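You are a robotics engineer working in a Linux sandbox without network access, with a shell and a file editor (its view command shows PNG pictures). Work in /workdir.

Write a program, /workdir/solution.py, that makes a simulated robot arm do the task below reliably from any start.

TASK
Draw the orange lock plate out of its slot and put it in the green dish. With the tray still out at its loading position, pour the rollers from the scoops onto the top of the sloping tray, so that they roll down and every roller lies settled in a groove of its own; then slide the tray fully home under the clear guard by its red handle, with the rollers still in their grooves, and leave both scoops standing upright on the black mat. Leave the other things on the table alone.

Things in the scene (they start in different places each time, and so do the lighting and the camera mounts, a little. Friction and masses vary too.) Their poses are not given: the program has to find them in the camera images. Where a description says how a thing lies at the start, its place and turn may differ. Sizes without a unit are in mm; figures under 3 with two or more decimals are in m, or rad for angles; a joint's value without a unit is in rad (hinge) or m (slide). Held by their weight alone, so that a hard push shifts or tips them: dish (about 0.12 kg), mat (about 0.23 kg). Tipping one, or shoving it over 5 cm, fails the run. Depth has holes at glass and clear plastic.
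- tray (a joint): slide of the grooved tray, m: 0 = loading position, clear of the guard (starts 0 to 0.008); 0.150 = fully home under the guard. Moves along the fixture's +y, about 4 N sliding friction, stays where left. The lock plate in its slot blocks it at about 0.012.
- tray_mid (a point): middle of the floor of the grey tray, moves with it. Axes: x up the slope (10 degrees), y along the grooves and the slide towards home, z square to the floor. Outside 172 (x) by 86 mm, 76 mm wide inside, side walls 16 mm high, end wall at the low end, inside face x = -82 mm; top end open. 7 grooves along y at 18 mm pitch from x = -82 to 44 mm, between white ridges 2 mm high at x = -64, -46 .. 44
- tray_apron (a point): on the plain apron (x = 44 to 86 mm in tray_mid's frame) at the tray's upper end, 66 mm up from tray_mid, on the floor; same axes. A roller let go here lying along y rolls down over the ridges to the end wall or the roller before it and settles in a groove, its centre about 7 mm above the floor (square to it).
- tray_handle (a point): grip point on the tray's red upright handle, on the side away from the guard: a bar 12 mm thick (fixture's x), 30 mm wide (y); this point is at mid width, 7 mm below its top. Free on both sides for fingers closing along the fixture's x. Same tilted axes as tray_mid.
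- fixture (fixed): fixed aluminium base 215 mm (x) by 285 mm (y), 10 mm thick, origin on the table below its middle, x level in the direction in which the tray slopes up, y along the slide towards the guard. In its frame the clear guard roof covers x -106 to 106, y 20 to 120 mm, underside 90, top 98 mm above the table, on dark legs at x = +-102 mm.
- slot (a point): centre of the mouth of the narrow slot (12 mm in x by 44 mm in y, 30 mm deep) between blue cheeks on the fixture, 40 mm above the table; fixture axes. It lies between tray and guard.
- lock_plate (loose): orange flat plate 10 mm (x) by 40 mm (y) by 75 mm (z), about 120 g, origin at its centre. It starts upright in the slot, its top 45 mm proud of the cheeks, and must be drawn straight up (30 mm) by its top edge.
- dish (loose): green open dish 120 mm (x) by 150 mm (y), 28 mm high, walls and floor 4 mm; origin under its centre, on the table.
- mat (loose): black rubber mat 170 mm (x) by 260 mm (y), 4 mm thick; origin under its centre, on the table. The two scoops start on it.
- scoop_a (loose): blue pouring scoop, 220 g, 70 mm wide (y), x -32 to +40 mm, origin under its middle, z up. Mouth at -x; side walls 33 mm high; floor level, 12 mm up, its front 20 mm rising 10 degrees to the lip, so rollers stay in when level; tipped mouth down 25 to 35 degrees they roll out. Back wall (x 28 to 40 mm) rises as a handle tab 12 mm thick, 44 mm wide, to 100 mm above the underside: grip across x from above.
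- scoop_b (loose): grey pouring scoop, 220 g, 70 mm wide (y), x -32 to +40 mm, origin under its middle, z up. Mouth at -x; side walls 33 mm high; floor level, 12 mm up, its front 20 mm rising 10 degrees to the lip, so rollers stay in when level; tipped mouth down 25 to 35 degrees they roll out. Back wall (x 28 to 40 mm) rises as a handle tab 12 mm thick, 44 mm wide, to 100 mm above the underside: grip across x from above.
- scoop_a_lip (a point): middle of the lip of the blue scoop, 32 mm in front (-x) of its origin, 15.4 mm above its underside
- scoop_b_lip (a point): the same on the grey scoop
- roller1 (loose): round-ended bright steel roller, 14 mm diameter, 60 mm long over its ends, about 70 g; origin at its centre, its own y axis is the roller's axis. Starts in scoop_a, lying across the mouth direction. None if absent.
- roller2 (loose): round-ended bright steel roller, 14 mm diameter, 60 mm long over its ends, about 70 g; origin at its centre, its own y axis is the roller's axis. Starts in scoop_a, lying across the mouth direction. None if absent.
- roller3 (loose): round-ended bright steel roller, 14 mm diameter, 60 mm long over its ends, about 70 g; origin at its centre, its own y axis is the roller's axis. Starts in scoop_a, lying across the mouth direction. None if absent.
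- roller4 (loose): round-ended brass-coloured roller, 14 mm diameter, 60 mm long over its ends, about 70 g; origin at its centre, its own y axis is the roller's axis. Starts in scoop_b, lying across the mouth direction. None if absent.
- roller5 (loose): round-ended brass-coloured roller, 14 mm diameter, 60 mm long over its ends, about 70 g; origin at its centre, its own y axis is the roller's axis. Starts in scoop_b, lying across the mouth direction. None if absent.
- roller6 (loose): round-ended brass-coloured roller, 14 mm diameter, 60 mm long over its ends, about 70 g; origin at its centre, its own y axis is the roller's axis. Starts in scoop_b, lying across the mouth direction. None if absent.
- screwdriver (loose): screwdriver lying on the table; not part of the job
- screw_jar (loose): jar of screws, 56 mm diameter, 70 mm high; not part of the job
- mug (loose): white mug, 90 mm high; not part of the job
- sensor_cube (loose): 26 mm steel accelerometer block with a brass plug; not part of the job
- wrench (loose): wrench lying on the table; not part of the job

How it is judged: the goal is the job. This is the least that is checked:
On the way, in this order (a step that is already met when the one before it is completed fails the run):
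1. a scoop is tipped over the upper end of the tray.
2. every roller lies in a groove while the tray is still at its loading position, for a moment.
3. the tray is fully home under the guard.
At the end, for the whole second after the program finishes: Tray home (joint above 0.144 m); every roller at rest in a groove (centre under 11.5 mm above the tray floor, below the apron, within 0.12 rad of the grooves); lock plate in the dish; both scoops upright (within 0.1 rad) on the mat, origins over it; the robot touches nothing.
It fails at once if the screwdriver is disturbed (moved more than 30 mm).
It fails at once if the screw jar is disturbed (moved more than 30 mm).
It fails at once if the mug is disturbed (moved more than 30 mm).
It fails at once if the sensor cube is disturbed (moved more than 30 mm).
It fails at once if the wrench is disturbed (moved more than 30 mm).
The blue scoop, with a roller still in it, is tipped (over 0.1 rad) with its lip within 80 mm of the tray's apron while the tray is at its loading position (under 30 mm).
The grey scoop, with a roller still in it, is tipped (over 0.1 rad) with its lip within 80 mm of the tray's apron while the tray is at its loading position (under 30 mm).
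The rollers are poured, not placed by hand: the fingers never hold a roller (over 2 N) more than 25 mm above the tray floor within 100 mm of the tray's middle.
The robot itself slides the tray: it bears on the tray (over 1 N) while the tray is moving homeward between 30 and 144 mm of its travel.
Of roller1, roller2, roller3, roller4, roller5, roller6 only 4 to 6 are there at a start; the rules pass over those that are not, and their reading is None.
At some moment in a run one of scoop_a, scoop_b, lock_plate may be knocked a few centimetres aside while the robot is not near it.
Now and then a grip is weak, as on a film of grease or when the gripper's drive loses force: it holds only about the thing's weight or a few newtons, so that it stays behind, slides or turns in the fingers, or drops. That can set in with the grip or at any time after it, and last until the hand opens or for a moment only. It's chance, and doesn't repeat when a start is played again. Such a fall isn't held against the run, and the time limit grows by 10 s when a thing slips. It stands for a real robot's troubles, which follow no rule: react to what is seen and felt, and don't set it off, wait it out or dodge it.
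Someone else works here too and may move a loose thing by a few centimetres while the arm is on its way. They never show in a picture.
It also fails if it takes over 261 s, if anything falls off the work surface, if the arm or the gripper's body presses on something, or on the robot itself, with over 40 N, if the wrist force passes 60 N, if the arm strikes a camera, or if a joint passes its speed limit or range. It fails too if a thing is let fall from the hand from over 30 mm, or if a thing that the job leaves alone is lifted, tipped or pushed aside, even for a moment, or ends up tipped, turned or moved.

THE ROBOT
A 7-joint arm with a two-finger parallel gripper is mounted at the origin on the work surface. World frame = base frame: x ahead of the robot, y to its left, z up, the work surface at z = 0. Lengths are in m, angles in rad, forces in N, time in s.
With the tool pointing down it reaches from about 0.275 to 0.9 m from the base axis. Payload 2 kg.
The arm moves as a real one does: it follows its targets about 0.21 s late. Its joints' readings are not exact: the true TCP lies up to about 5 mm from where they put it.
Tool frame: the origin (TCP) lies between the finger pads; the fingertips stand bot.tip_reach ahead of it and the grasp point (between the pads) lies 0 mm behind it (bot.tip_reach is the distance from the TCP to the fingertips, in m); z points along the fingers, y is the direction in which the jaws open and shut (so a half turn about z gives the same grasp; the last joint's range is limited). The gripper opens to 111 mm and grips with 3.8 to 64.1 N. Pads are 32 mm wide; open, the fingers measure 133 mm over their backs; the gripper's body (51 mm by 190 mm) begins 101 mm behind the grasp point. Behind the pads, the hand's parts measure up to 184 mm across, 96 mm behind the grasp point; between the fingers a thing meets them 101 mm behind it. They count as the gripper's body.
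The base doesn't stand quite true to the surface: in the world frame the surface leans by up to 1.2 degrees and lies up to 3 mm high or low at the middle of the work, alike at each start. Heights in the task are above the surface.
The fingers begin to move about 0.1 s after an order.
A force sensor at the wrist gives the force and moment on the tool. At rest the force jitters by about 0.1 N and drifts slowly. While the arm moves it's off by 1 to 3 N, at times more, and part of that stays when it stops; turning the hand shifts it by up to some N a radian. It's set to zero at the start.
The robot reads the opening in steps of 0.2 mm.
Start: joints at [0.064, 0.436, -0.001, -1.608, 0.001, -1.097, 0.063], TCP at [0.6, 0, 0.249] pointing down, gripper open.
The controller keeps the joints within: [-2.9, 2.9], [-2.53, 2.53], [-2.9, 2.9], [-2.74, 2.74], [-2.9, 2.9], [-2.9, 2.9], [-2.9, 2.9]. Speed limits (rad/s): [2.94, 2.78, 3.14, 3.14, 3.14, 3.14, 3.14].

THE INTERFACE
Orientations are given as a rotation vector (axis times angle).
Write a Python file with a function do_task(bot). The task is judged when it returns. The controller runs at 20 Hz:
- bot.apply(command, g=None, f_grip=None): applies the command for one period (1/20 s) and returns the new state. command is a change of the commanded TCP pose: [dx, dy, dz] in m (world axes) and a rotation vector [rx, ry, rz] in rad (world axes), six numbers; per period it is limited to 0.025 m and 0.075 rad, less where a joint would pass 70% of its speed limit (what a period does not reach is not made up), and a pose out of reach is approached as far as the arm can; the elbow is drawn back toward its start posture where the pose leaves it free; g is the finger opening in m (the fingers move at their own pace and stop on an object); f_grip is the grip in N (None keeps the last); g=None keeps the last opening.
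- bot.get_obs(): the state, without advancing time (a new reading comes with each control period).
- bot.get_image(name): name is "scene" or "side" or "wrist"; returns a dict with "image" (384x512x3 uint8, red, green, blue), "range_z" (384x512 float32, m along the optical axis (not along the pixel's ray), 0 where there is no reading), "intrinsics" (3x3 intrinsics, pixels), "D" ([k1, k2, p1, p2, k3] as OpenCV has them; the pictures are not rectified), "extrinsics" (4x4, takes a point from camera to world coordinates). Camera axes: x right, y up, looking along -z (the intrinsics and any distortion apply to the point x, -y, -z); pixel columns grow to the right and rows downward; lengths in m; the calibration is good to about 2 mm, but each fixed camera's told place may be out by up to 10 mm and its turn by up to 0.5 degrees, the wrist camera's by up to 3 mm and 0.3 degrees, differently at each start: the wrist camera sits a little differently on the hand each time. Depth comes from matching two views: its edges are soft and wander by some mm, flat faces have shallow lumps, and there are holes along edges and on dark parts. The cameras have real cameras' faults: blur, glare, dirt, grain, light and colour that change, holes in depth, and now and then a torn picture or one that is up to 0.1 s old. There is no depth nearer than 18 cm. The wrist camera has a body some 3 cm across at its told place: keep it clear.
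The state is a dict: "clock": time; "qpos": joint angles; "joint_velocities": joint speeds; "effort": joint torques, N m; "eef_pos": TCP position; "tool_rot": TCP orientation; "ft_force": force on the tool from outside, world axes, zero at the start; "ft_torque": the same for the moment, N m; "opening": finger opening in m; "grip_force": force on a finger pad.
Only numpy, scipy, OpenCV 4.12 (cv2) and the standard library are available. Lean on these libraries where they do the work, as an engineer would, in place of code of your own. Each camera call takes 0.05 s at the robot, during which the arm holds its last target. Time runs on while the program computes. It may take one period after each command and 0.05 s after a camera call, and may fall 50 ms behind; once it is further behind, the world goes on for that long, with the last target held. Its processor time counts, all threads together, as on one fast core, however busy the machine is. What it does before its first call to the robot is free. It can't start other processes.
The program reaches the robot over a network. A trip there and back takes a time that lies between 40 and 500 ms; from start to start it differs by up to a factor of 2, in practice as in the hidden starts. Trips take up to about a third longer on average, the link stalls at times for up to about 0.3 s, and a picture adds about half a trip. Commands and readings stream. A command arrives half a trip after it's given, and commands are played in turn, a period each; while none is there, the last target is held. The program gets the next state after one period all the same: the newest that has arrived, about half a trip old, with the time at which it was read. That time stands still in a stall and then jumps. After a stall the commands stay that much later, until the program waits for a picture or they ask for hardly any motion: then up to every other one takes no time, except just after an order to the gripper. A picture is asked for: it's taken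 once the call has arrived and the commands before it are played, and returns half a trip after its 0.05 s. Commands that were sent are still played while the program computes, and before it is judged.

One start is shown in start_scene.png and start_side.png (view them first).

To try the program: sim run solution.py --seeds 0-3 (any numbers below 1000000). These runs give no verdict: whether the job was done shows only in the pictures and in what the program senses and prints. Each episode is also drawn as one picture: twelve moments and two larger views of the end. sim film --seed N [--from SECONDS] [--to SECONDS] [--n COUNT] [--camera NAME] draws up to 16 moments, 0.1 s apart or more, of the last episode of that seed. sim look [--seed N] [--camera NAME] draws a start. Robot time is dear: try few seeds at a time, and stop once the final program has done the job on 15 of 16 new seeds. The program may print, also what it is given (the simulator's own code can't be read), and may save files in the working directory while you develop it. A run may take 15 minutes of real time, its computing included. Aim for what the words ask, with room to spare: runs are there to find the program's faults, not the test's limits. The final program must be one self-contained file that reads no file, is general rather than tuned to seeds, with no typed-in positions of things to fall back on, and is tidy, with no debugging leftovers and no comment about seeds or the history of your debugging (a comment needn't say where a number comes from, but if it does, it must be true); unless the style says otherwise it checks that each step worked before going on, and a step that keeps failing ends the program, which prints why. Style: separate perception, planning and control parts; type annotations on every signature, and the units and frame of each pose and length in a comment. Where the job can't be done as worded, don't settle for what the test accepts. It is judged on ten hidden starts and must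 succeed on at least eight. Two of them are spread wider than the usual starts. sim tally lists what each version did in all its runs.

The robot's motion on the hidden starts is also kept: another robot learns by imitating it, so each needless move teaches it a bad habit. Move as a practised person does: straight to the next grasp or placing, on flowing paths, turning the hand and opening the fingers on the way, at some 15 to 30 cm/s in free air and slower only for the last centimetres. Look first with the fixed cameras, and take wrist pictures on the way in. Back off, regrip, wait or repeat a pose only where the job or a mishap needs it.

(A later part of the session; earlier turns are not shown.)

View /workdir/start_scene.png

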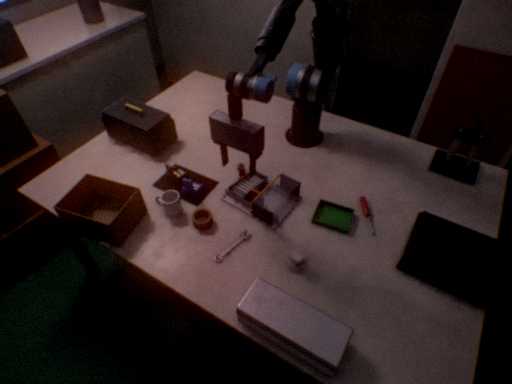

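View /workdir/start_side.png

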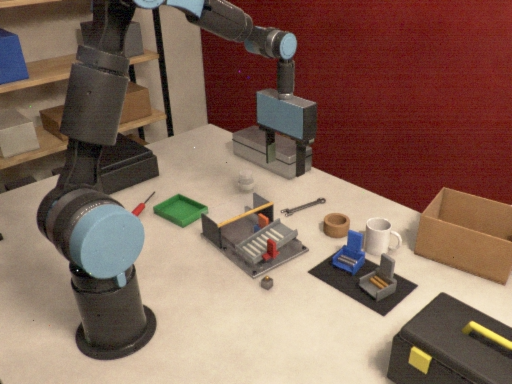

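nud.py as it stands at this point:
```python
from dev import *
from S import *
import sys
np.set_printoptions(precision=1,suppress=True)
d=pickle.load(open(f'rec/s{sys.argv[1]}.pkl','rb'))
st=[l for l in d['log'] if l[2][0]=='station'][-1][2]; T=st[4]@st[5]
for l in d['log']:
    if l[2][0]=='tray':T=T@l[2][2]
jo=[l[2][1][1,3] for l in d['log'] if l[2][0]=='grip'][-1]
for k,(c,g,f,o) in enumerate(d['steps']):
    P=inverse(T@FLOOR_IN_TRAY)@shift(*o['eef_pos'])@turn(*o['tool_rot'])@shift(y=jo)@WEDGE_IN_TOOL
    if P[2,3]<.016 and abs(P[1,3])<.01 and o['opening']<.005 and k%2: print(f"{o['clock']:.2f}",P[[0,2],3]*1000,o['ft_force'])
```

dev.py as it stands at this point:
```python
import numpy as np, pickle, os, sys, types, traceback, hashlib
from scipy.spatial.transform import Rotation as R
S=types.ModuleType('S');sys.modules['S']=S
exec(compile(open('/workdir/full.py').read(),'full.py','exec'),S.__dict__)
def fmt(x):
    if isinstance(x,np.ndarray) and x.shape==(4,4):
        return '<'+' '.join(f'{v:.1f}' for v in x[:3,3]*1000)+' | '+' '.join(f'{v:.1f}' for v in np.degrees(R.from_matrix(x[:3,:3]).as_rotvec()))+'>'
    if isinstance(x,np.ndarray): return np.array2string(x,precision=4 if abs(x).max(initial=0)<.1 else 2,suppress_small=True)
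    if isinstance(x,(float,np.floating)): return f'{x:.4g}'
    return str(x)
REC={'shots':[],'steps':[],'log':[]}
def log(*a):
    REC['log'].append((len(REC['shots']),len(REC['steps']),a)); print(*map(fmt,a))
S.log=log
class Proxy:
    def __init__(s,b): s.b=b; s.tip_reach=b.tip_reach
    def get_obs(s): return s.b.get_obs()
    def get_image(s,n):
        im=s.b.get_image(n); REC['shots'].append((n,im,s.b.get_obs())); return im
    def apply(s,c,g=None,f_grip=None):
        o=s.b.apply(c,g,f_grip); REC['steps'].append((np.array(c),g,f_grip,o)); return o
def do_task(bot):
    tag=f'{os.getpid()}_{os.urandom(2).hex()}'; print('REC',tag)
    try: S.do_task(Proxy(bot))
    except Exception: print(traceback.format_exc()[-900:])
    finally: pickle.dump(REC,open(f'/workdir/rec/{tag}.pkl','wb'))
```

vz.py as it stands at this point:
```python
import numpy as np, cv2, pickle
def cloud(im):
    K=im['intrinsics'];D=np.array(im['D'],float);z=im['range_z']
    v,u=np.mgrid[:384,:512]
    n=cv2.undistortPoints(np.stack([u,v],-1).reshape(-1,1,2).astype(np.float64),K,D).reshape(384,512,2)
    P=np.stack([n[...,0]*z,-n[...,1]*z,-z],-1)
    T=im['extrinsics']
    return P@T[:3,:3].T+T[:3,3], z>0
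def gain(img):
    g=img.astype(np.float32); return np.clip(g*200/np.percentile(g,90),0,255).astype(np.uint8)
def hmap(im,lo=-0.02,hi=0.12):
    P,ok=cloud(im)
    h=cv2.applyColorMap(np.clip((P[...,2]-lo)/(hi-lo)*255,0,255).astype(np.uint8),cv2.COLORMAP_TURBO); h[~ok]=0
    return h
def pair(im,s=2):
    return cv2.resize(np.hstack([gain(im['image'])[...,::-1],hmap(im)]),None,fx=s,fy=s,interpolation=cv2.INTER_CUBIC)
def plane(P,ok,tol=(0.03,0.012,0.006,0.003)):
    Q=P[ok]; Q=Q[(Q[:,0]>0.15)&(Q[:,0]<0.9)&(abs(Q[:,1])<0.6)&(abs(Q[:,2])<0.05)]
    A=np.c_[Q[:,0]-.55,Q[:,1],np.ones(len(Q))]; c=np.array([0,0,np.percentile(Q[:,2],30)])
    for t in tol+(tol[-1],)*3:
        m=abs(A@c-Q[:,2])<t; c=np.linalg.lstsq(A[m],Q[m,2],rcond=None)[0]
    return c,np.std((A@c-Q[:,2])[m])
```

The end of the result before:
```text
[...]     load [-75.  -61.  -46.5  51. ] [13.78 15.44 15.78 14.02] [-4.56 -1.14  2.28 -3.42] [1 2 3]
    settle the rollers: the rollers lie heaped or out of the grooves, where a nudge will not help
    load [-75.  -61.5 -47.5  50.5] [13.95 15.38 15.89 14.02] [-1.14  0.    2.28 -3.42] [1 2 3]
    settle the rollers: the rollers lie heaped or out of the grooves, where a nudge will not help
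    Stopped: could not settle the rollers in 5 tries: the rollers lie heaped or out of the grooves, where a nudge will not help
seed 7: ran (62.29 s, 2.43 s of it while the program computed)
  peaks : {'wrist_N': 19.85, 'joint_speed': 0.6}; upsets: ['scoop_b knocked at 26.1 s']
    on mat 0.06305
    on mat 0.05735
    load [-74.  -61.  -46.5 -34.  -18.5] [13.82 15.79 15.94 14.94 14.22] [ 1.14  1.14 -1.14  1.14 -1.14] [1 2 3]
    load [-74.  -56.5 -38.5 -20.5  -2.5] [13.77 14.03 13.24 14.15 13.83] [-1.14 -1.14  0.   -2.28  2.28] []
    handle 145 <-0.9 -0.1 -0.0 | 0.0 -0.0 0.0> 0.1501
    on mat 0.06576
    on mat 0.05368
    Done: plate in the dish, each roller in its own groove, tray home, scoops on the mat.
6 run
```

```bash
cd /workdir; python3 nud.py 5 | head -24; python3 trayv.py 2 4 5; grep -A45 "^seed 5: ran" last.txt | grep -E "look|grip|grasp|held"; grep -A45 "^seed 4: ran" last.txt | grep -E "look" | cut -c1-16 | xargs;  grep -A45 "^seed 2: ran" last.txt | grep -E "look" | cut -c1-16 | xargs
```

View /workdir/pics/a.png

```text
43.13 [-37.8  14.7] [ 4.7 -3.7 22.4]
43.23 [-37.8  14.2] [-1.1 -0.4 42.7]
43.32 [-37.8  14.1] [-4.6  0.9 47.9]
43.43 [-37.8  14. ] [-6.8  2.2 54.9]
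43.52 [-37.8  13.9] [-5.9  1.6 56.1]
43.62 [-37.9  13.9] [-2.8  0.7 55.3]
43.73 [-37.9  14.1] [ 0.2 -0.4 42.7]
43.83 [-37.7  14.5] [ 3.3 -2.4 20.1]
43.92 [-37.7  15.1] [ 5.  -3.   1.6]
47.35 [-50.   14.1] [ 8.1 -3.2 25.3]
47.44 [-46.2  11.9] [10.2 -2.9 22.7]
47.54 [-44.9  10.7] [ 7.5 -1.6 31. ]
47.65 [-44.6  10.5] [ 3.8 -1.2 35.4]
47.74 [-44.2  10.4] [ 2.3 -0.8 36.2]
47.84 [-43.1  10.1] [ 0.4  0.1 34.9]
47.93 [-41.7  10. ] [-1.7  0.3 37. ]
48.04 [-41.3  10.2] [-3.5 -0.4 27. ]
48.15 [-38.4  10.1] [ 1.9 -1.1 17.3]
48.25 [-33.9   9.3] [ 2.3 -1.9  0.1]
48.34 [-32.6   9.5] [ 2.8 -1.8 -0.3]
48.44 [-31.7   9.9] [ 3.1 -1.8 -0.5]
48.54 [-31.7  10. ] [ 3.9 -2.1 -0.3]
48.64 [-33.3  10.6] [ 3.4 -2.5 -0.9]
48.74 [-35.7  11.5] [ 3.7 -1.9 -0.9]
    look 3.542 <-0.4 -0.3 -0.2 | -0.1 0.1 -0.3> [-0.0068  0.0045 -0.0011] [ 3.03 -1.93 -0.34]
    grasp 0.009975 20 [ 1.41 -0.94 11.08]
    look 8.1 <2.8 -1.1 -1.3 | 0.0 0.1 0.1> [-0.0066  0.0023 -0.0006] [ 2.95 -1.61 -1.36]
    look 14.4 <-1.1 -1.0 -0.8 | 0.0 0.1 -0.1> [-0.0074  0.005  -0.0016] [ 2.9  -1.17  0.23]
    grasp 0.0119 44.99 [ 1.78 -0.3   8.81]
    look 18.93 <1.1 0.4 -1.8 | 0.1 0.1 -0.0> [-0.0078  0.0043 -0.0012] [ 3.24 -1.66 -4.22]
    held 0.9842 <-1.6 -0.2 -0.5 | -0.2 0.3 -0.0>
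    grip <0.0 1.3 0.6 | -0.3 0.2 0.0> 44.99
    look 23.26 <-1.4 -2.6 -0.5 | 0.1 0.1 0.0> [-0.0076  0.0058 -0.0015] [ 2.55 -1.37 -2.09]
    held 0.9868 <-0.0 -0.0 -0.1 | -0.2 -0.2 0.1>
    look 27.34 <-0.9 -0.7 -0.5 | -0.0 0.1 -0.1> [-0.0074  0.0064 -0.0015] [ 2.98 -1.34  0.02]
    grasp 0.0119 45.01 [ 2.68 -0.3   4.77]
    look 32.18 <3.8 1.3 -1.3 | 0.1 0.1 -0.1> [-0.0082  0.0047 -0.0012] [ 2.98 -1.75 -4.39]
    held 0.9815 <-1.6 0.1 -1.0 | 0.0 -0.3 -0.3>
    grip <0.1 2.0 0.8 | 0.3 -0.0 0.3> 45
    look 36.88 <-1.4 -1.9 -0.7 | 0.1 0.1 -0.0> [-0.0076  0.0059 -0.0016] [ 2.71 -1.68 -2.11]
    held 0.9922 <0.1 -0.1 -0.2 | -0.2 -0.0 0.2>
look 3.592 < look 8.65 <2 look 15.15 < look 19.8 <1 look 24.28 < look 28.65 < look 33.51 < look 38.35 <
look 3.675 < look 8.408 < look 14.83 < look 19.19 < look 23.32 < look 27.38 < look 32.16 < look 36.79 <
```

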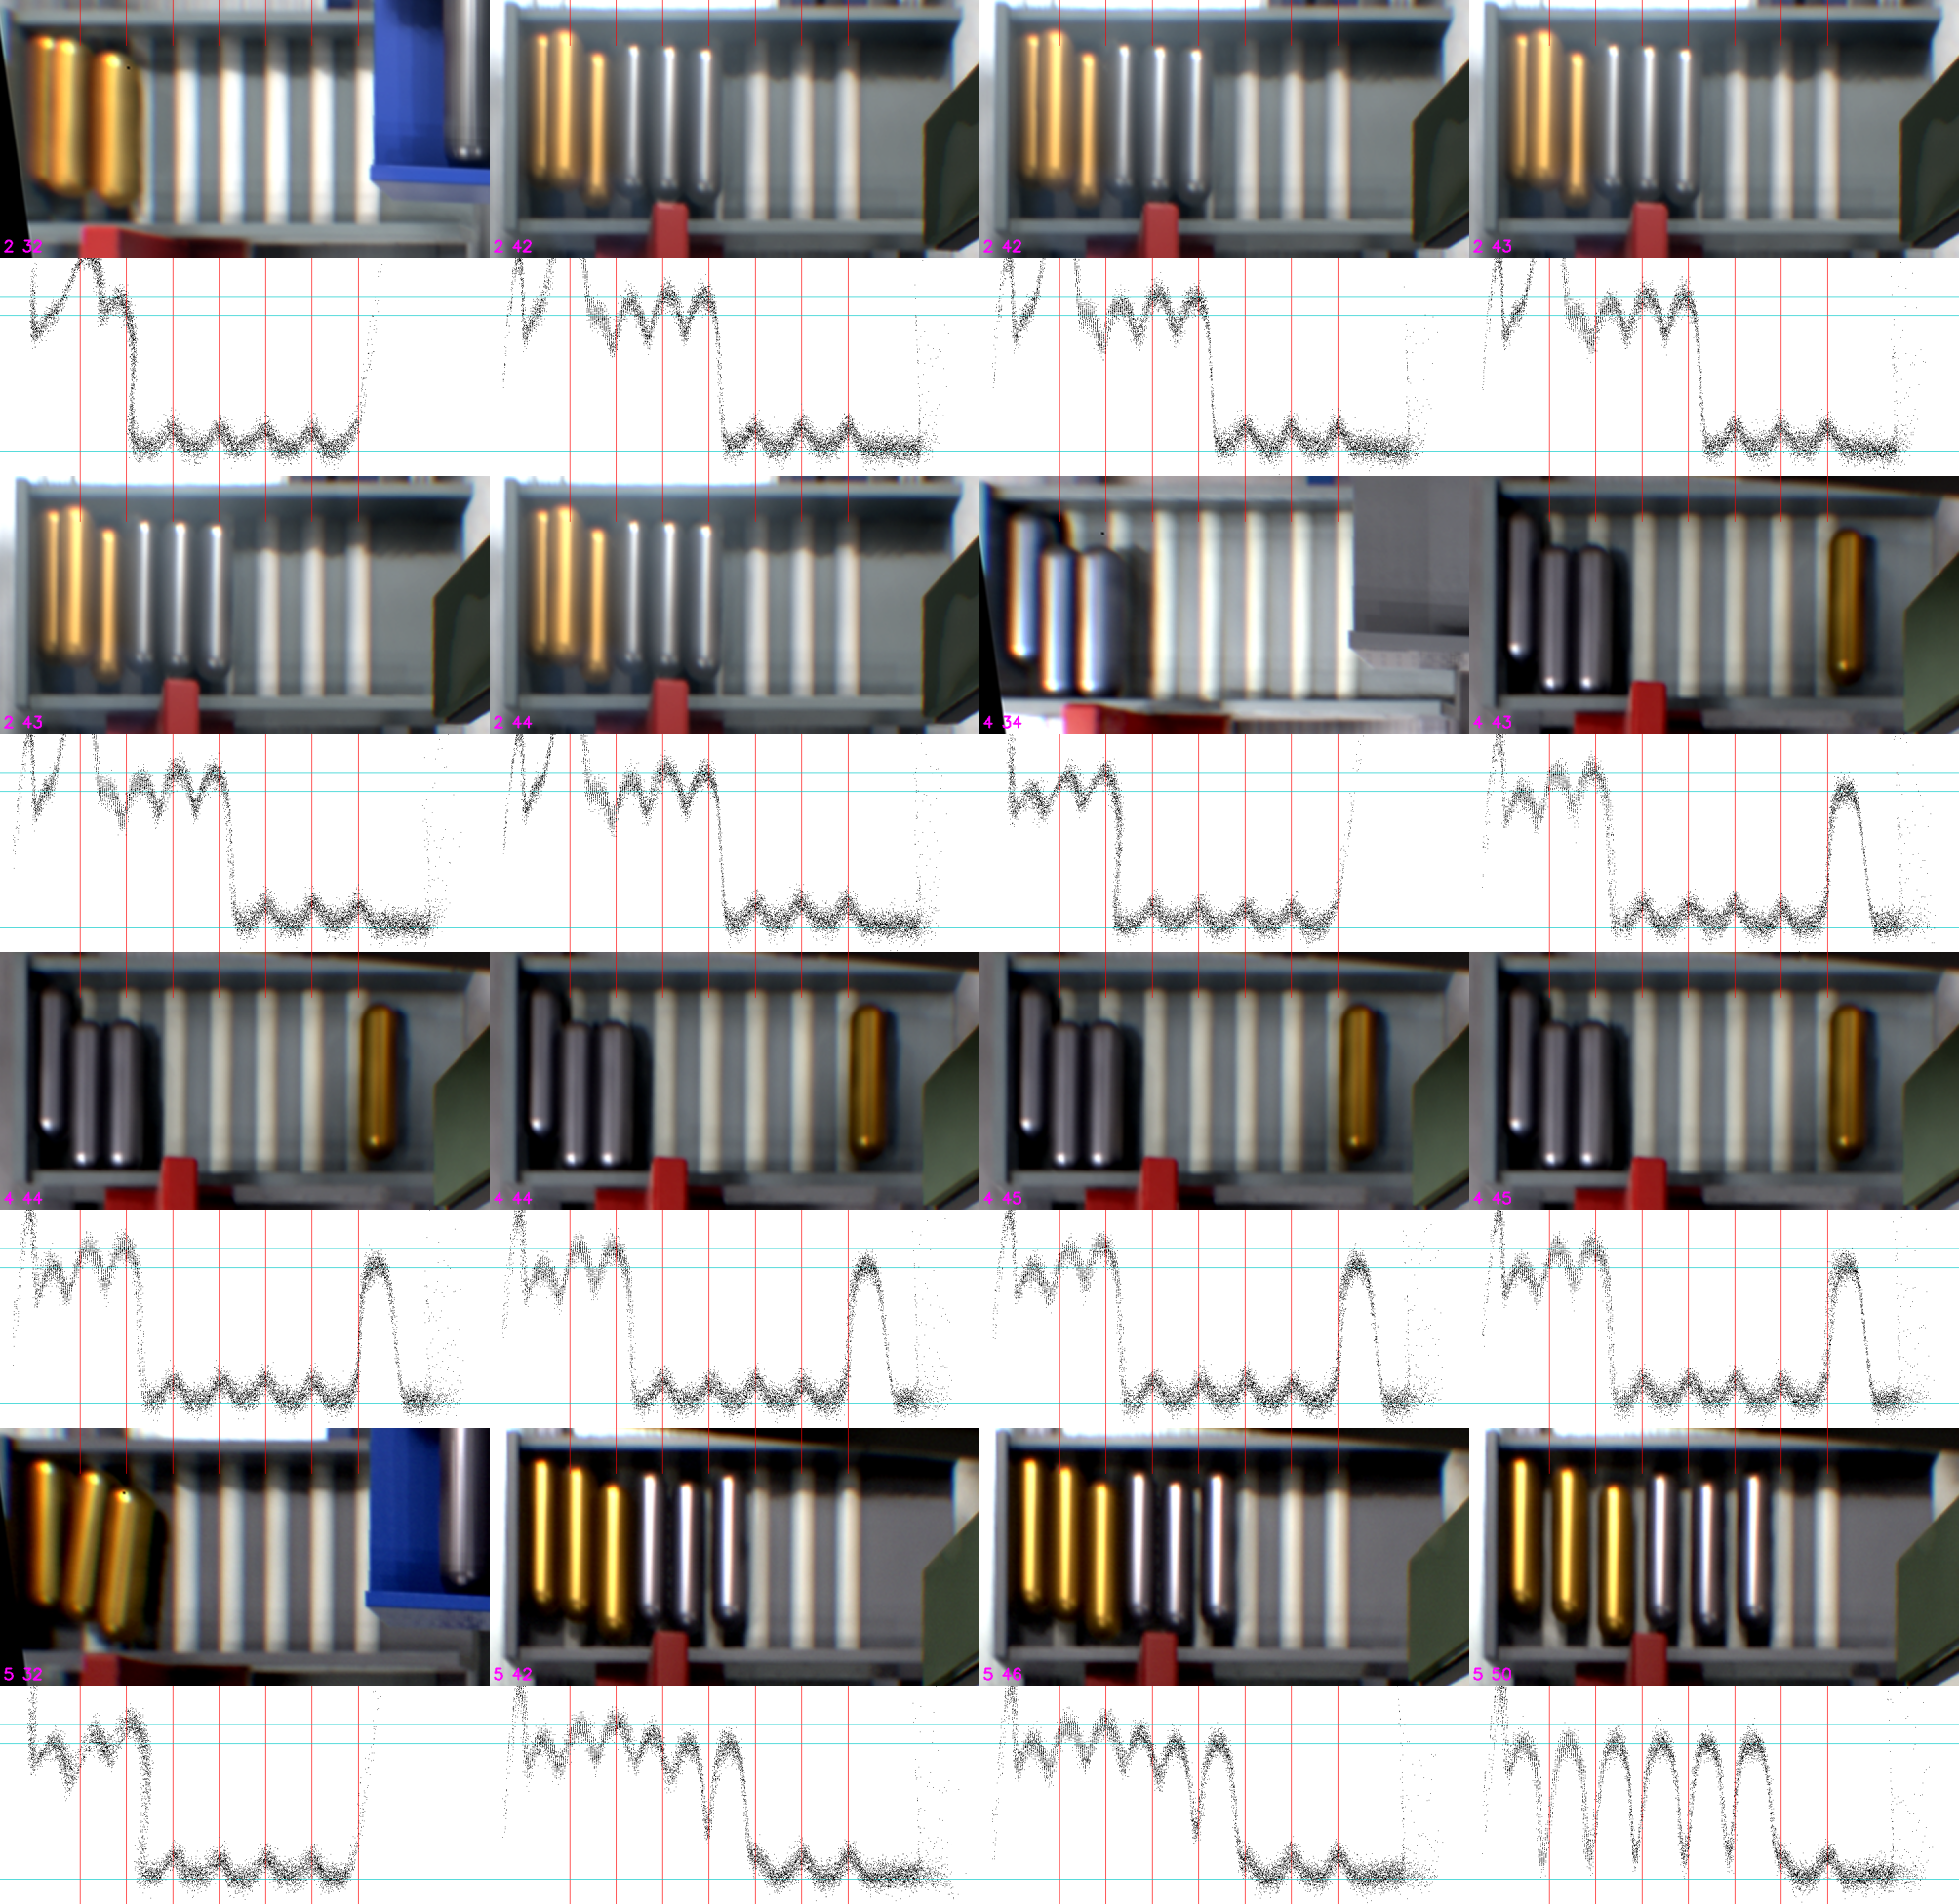

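```bash
cd /workdir; cat > nud2.py <<'E'
from dev import *
from S import *
import sys
np.set_printoptions(precision=1,suppress=True)
X=shift(.0715,.0247,-.185)@turn(2.101,2.099,.241)
for s in sys.argv[1:]:
 d=pickle.load(open(f'rec/s{s}.pkl','rb'))
 st=[l for l in d['log'] if l[2][0]=='station'][-1][2]; T=st[4]@st[5]
 for l in d['log']:
    if l[2][0]=='tray':T=T@l[2][2]
 jo=[l[2][1][1,3] for l in d['log'] if l[2][0]=='grip'][-1]
 n=0;print('seed',s,'jo',jo*1000,'tray z',T[2,3]*1000)
 for k,(c,g,f,o) in enumerate(d['steps']):
    P=inverse(T@FLOOR_IN_TRAY)@shift(*o['eef_pos'])@turn(*o['tool_rot'])@shift(y=jo)@WEDGE_IN_TOOL
    if P[2,3]>.03:n=0
    if P[2,3]<.02 and abs(P[1,3])<.01 and o['opening']<.005 and n<16:
        n+=1;x,z=P[[0,2],3]*1000;print(f"  {o['clock']:.2f}",P[[0,2],3]*1000,o['ft_force'],'face-r2 %.1f'%((x+60.7)*.4226+(z-8.7)*.906-7),'edge-r3 %.1f'%(np.hypot(x+46.7,z-9)-7))
E
python3 nud2.py 1 3 5 7
python3 - <<'E'
from vz import *
r=[]
for s in (2,3,4,5,6,7):
  d=pickle.load(open(f'rec/s{s}.pkl','rb'))
  n,im,o=[x for x in d['shots'][2:] if x[0]=='wrist' and x[2]['opening']>.1][0]
  a=np.hstack([im['image'][205:325,20:120,::-1],im['image'][205:325,300:400,::-1]]);a=cv2.resize(a,None,fx=3.3,fy=3.3,interpolation=cv2.INTER_CUBIC);r.append(a)
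cv2.imwrite('pics/a.png',np.vstack([np.hstack(r[:3]),np.hstack(r[3:])]))
E
```

View /workdir/pics/a.png

```text
seed 1 jo -1.1606428767660937 tray z 46.327994006794725
  43.78 [-53.5  18.8] [-3.4  0.9  1.1] face-r2 5.2 edge-r3 4.9
  43.84 [-52.7  17.3] [-3.3  0.9  1. ] face-r2 4.1 edge-r3 3.3
  43.89 [-52.1  16.1] [-3.4 -0.2  1.4] face-r2 3.3 edge-r3 1.9
  43.94 [-51.5  15. ] [-3.8  0.3  1.6] face-r2 2.6 edge-r3 0.6
  43.99 [-50.8  13.9] [-4.5  0.   3.8] face-r2 1.9 edge-r3 -0.6
  44.04 [-51.1  13.4] [-7.6 -0.3  9.2] face-r2 1.3 edge-r3 -0.8
  44.08 [-51.5  13.1] [-8.8 -1.2  9.5] face-r2 0.9 edge-r3 -0.7
  44.13 [-50.4  12. ] [-4.3  0.5  2.9] face-r2 0.4 edge-r3 -2.2
  44.18 [-48.4  10.8] [-4.5  0.2  1.7] face-r2 0.1 edge-r3 -4.5
  44.23 [-46.3   9.8] [-5.3  0.3  1.1] face-r2 0.0 edge-r3 -6.2
  44.29 [-44.6   9. ] [-4.8  0.6  2.1] face-r2 0.0 edge-r3 -4.9
  44.33 [-43.7   8.5] [-4.6  0.2  2. ] face-r2 0.0 edge-r3 -4.0
  44.39 [-42.3   8.1] [-4.6  0.5  1. ] face-r2 0.2 edge-r3 -2.6
  44.44 [-41.9   8.3] [-5.8 -0.7  2.5] face-r2 0.6 edge-r3 -2.1
  44.49 [-41.5   8.5] [-7.5 -0.7  3.4] face-r2 0.9 edge-r3 -1.8
  44.53 [-41.2   8.8] [-8.2 -0.7  3.7] face-r2 1.3 edge-r3 -1.5
seed 3 jo 0.15513791824186413 tray z 43.8464480103448
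  43.49 [-54.3  18.2] [-0.3 -2.  -0.3] face-r2 4.4 edge-r3 4.9
  43.53 [-54.1  16.8] [ 0.1 -1.  -1. ] face-r2 3.2 edge-r3 3.8
  43.58 [-54.   15.4] [ 0.4 -1.6  0.1] face-r2 1.9 edge-r3 2.7
  43.63 [-52.5  14.2] [ 5.1 -2.7 32.1] face-r2 1.5 edge-r3 0.8
  43.68 [-50.   13.4] [ 1.6 -4.2 22. ] face-r2 1.8 edge-r3 -1.6
  43.74 [-48.   12.4] [ 5.2 -3.3 23.1] face-r2 1.7 edge-r3 -3.4
  43.78 [-46.4  11.5] [ 6.  -4.  16.5] face-r2 1.6 edge-r3 -4.5
  43.83 [-45.7  10.8] [ 3.4 -2.3 19.6] face-r2 1.3 edge-r3 -4.9
  43.89 [-45.   10.3] [ 3.1 -2.1 18.6] face-r2 1.1 edge-r3 -4.9
  43.94 [-44.4   9.9] [ 0.  -2.3 20. ] face-r2 1.0 edge-r3 -4.5
  43.99 [-44.4   9.8] [-0.3 -2.2 23.3] face-r2 0.9 edge-r3 -4.6
  44.03 [-44.2   9.8] [-2.2 -2.7 23. ] face-r2 1.0 edge-r3 -4.4
  44.07 [-44.    9.7] [-2.9 -3.1 22.7] face-r2 1.0 edge-r3 -4.2
  44.12 [-43.4   9.6] [-3.1 -3.9 22.6] face-r2 1.1 edge-r3 -3.6
  44.19 [-42.    9.4] [-3.2 -3.8 20.7] face-r2 1.6 edge-r3 -2.3
  44.24 [-40.9   9.4] [-4.  -3.5 20. ] face-r2 2.0 edge-r3 -1.2
seed 5 jo 1.9840265585240462 tray z 43.410221270008634
  42.93 [-39.9  19.7] [ 4.4 -2.3 -0.3] face-r2 11.8 edge-r3 5.7
  42.98 [-39.7  18. ] [ 3.6 -1.2 -0.7] face-r2 10.3 edge-r3 4.4
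  43.02 [-39.6  16.5] [ 4.4 -1.8 -0.5] face-r2 9.0 edge-r3 3.4
  43.08 [-39.3  15.3] [ 4.9 -2.8 34.8] face-r2 8.1 edge-r3 2.8
  43.13 [-37.8  14.7] [ 4.7 -3.7 22.4] face-r2 8.1 edge-r3 3.5
  43.17 [-37.8  14.4] [ 1.  -1.8 36.5] face-r2 7.8 edge-r3 3.4
  43.23 [-37.8  14.2] [-1.1 -0.4 42.7] face-r2 7.7 edge-r3 3.3
  43.28 [-37.8  14.2] [-3.3  1.  46.1] face-r2 7.6 edge-r3 3.3
  43.32 [-37.8  14.1] [-4.6  0.9 47.9] face-r2 7.6 edge-r3 3.3
  43.38 [-37.8  14. ] [-6.5  2.  50.8] face-r2 7.5 edge-r3 3.3
  43.43 [-37.8  14. ] [-6.8  2.2 54.9] face-r2 7.5 edge-r3 3.2
  43.48 [-37.8  13.9] [-6.5  2.2 55.8] face-r2 7.4 edge-r3 3.2
  43.52 [-37.8  13.9] [-5.9  1.6 56.1] face-r2 7.4 edge-r3 3.2
  43.58 [-37.9  13.9] [-4.3  1.4 57.9] face-r2 7.4 edge-r3 3.1
  43.62 [-37.9  13.9] [-2.8  0.7 55.3] face-r2 7.4 edge-r3 3.1
  43.68 [-37.9  14. ] [-1.  -0.3 49. ] face-r2 7.5 edge-r3 3.1
  47.14 [-54.5  19.6] [ 3.8 -1.5 -0.8] face-r2 5.5 edge-r3 6.2
  47.19 [-54.1  18. ] [ 3.7 -1.9 -1.2] face-r2 4.2 edge-r3 4.6
  47.23 [-54.   16.5] [ 3.7 -1.5 -1.1] face-r2 2.9 edge-r3 3.4
  47.29 [-53.   15.1] [ 8.1 -2.3 36.1] face-r2 2.1 edge-r3 1.8
  47.35 [-50.   14.1] [ 8.1 -3.2 25.3] face-r2 2.4 edge-r3 -0.9
  47.40 [-47.8  12.9] [11.4 -2.8 23. ] face-r2 2.3 edge-r3 -2.9
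  47.44 [-46.2  11.9] [10.2 -2.9 22.7] face-r2 2.0 edge-r3 -4.1
  47.49 [-45.5  11.1] [10.7 -2.4 27.4] face-r2 1.6 edge-r3 -4.6
  47.54 [-44.9  10.7] [ 7.5 -1.6 31. ] face-r2 1.5 edge-r3 -4.5
  47.54 [-44.9  10.7] [ 7.5 -1.6 31. ] face-r2 1.5 edge-r3 -4.5
  47.65 [-44.6  10.5] [ 3.8 -1.2 35.4] face-r2 1.5 edge-r3 -4.4
  47.70 [-44.5  10.5] [ 2.5 -0.8 35.5] face-r2 1.5 edge-r3 -4.3
  47.74 [-44.2  10.4] [ 2.3 -0.8 36.2] face-r2 1.5 edge-r3 -4.2
  47.79 [-43.8  10.3] [ 1.3 -0.7 36.2] face-r2 1.6 edge-r3 -3.8
  47.84 [-43.1  10.1] [ 0.4  0.1 34.9] face-r2 1.8 edge-r3 -3.2
  47.88 [-42.4  10. ] [ 0.6 -0.7 32.8] face-r2 1.9 edge-r3 -2.6
seed 7 jo -0.3295072215569253 tray z 44.627699012041184
  49.74 [-54.5  19.5] [ 0.1 -2.3 -0.1] face-r2 5.4 edge-r3 6.1
  49.77 [-54.3  18.3] [-0.3 -2.7 -0.1] face-r2 4.4 edge-r3 5.0
  49.84 [-54.  16.] [-0.3 -2.9 -0.4] face-r2 2.5 edge-r3 3.1
  49.89 [-53.7  14.4] [-0.7 -2.8 -0.5] face-r2 1.1 edge-r3 1.8
  49.94 [-53.2  13.1] [ 1.2 -1.1 21.4] face-r2 0.2 edge-r3 0.7
  49.99 [-50.9  12.2] [ 4.3 -1.2 19.4] face-r2 0.4 edge-r3 -1.7
  50.03 [-49.2  11.6] [ 1.9 -2.5 15. ] face-r2 0.5 edge-r3 -3.3
  50.08 [-47.7  10.9] [ 2.6 -2.7 14.6] face-r2 0.4 edge-r3 -4.9
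  50.14 [-46.    9.9] [ 2.9 -3.2  9.6] face-r2 0.3 edge-r3 -5.8
  50.19 [-45.1   9.3] [ 1.1 -3.1 11.1] face-r2 0.1 edge-r3 -5.4
  50.23 [-44.5   8.9] [ 0.6 -2.7  8.3] face-r2 -0.0 edge-r3 -4.8
  50.29 [-44.1   8.5] [-1.4 -2.3 10.3] face-r2 -0.2 edge-r3 -4.3
  50.34 [-43.9   8.4] [-1.8 -1.8 11. ] face-r2 -0.2 edge-r3 -4.1
  50.40 [-43.1   8.3] [-3.1 -2.  11.2] face-r2 0.1 edge-r3 -3.4
  50.44 [-42.2   8.2] [-2.5 -1.9 11.3] face-r2 0.4 edge-r3 -2.4
  50.49 [-40.8   8.1] [-2.6 -2.1  9.8] face-r2 0.9 edge-r3 -1.0
```

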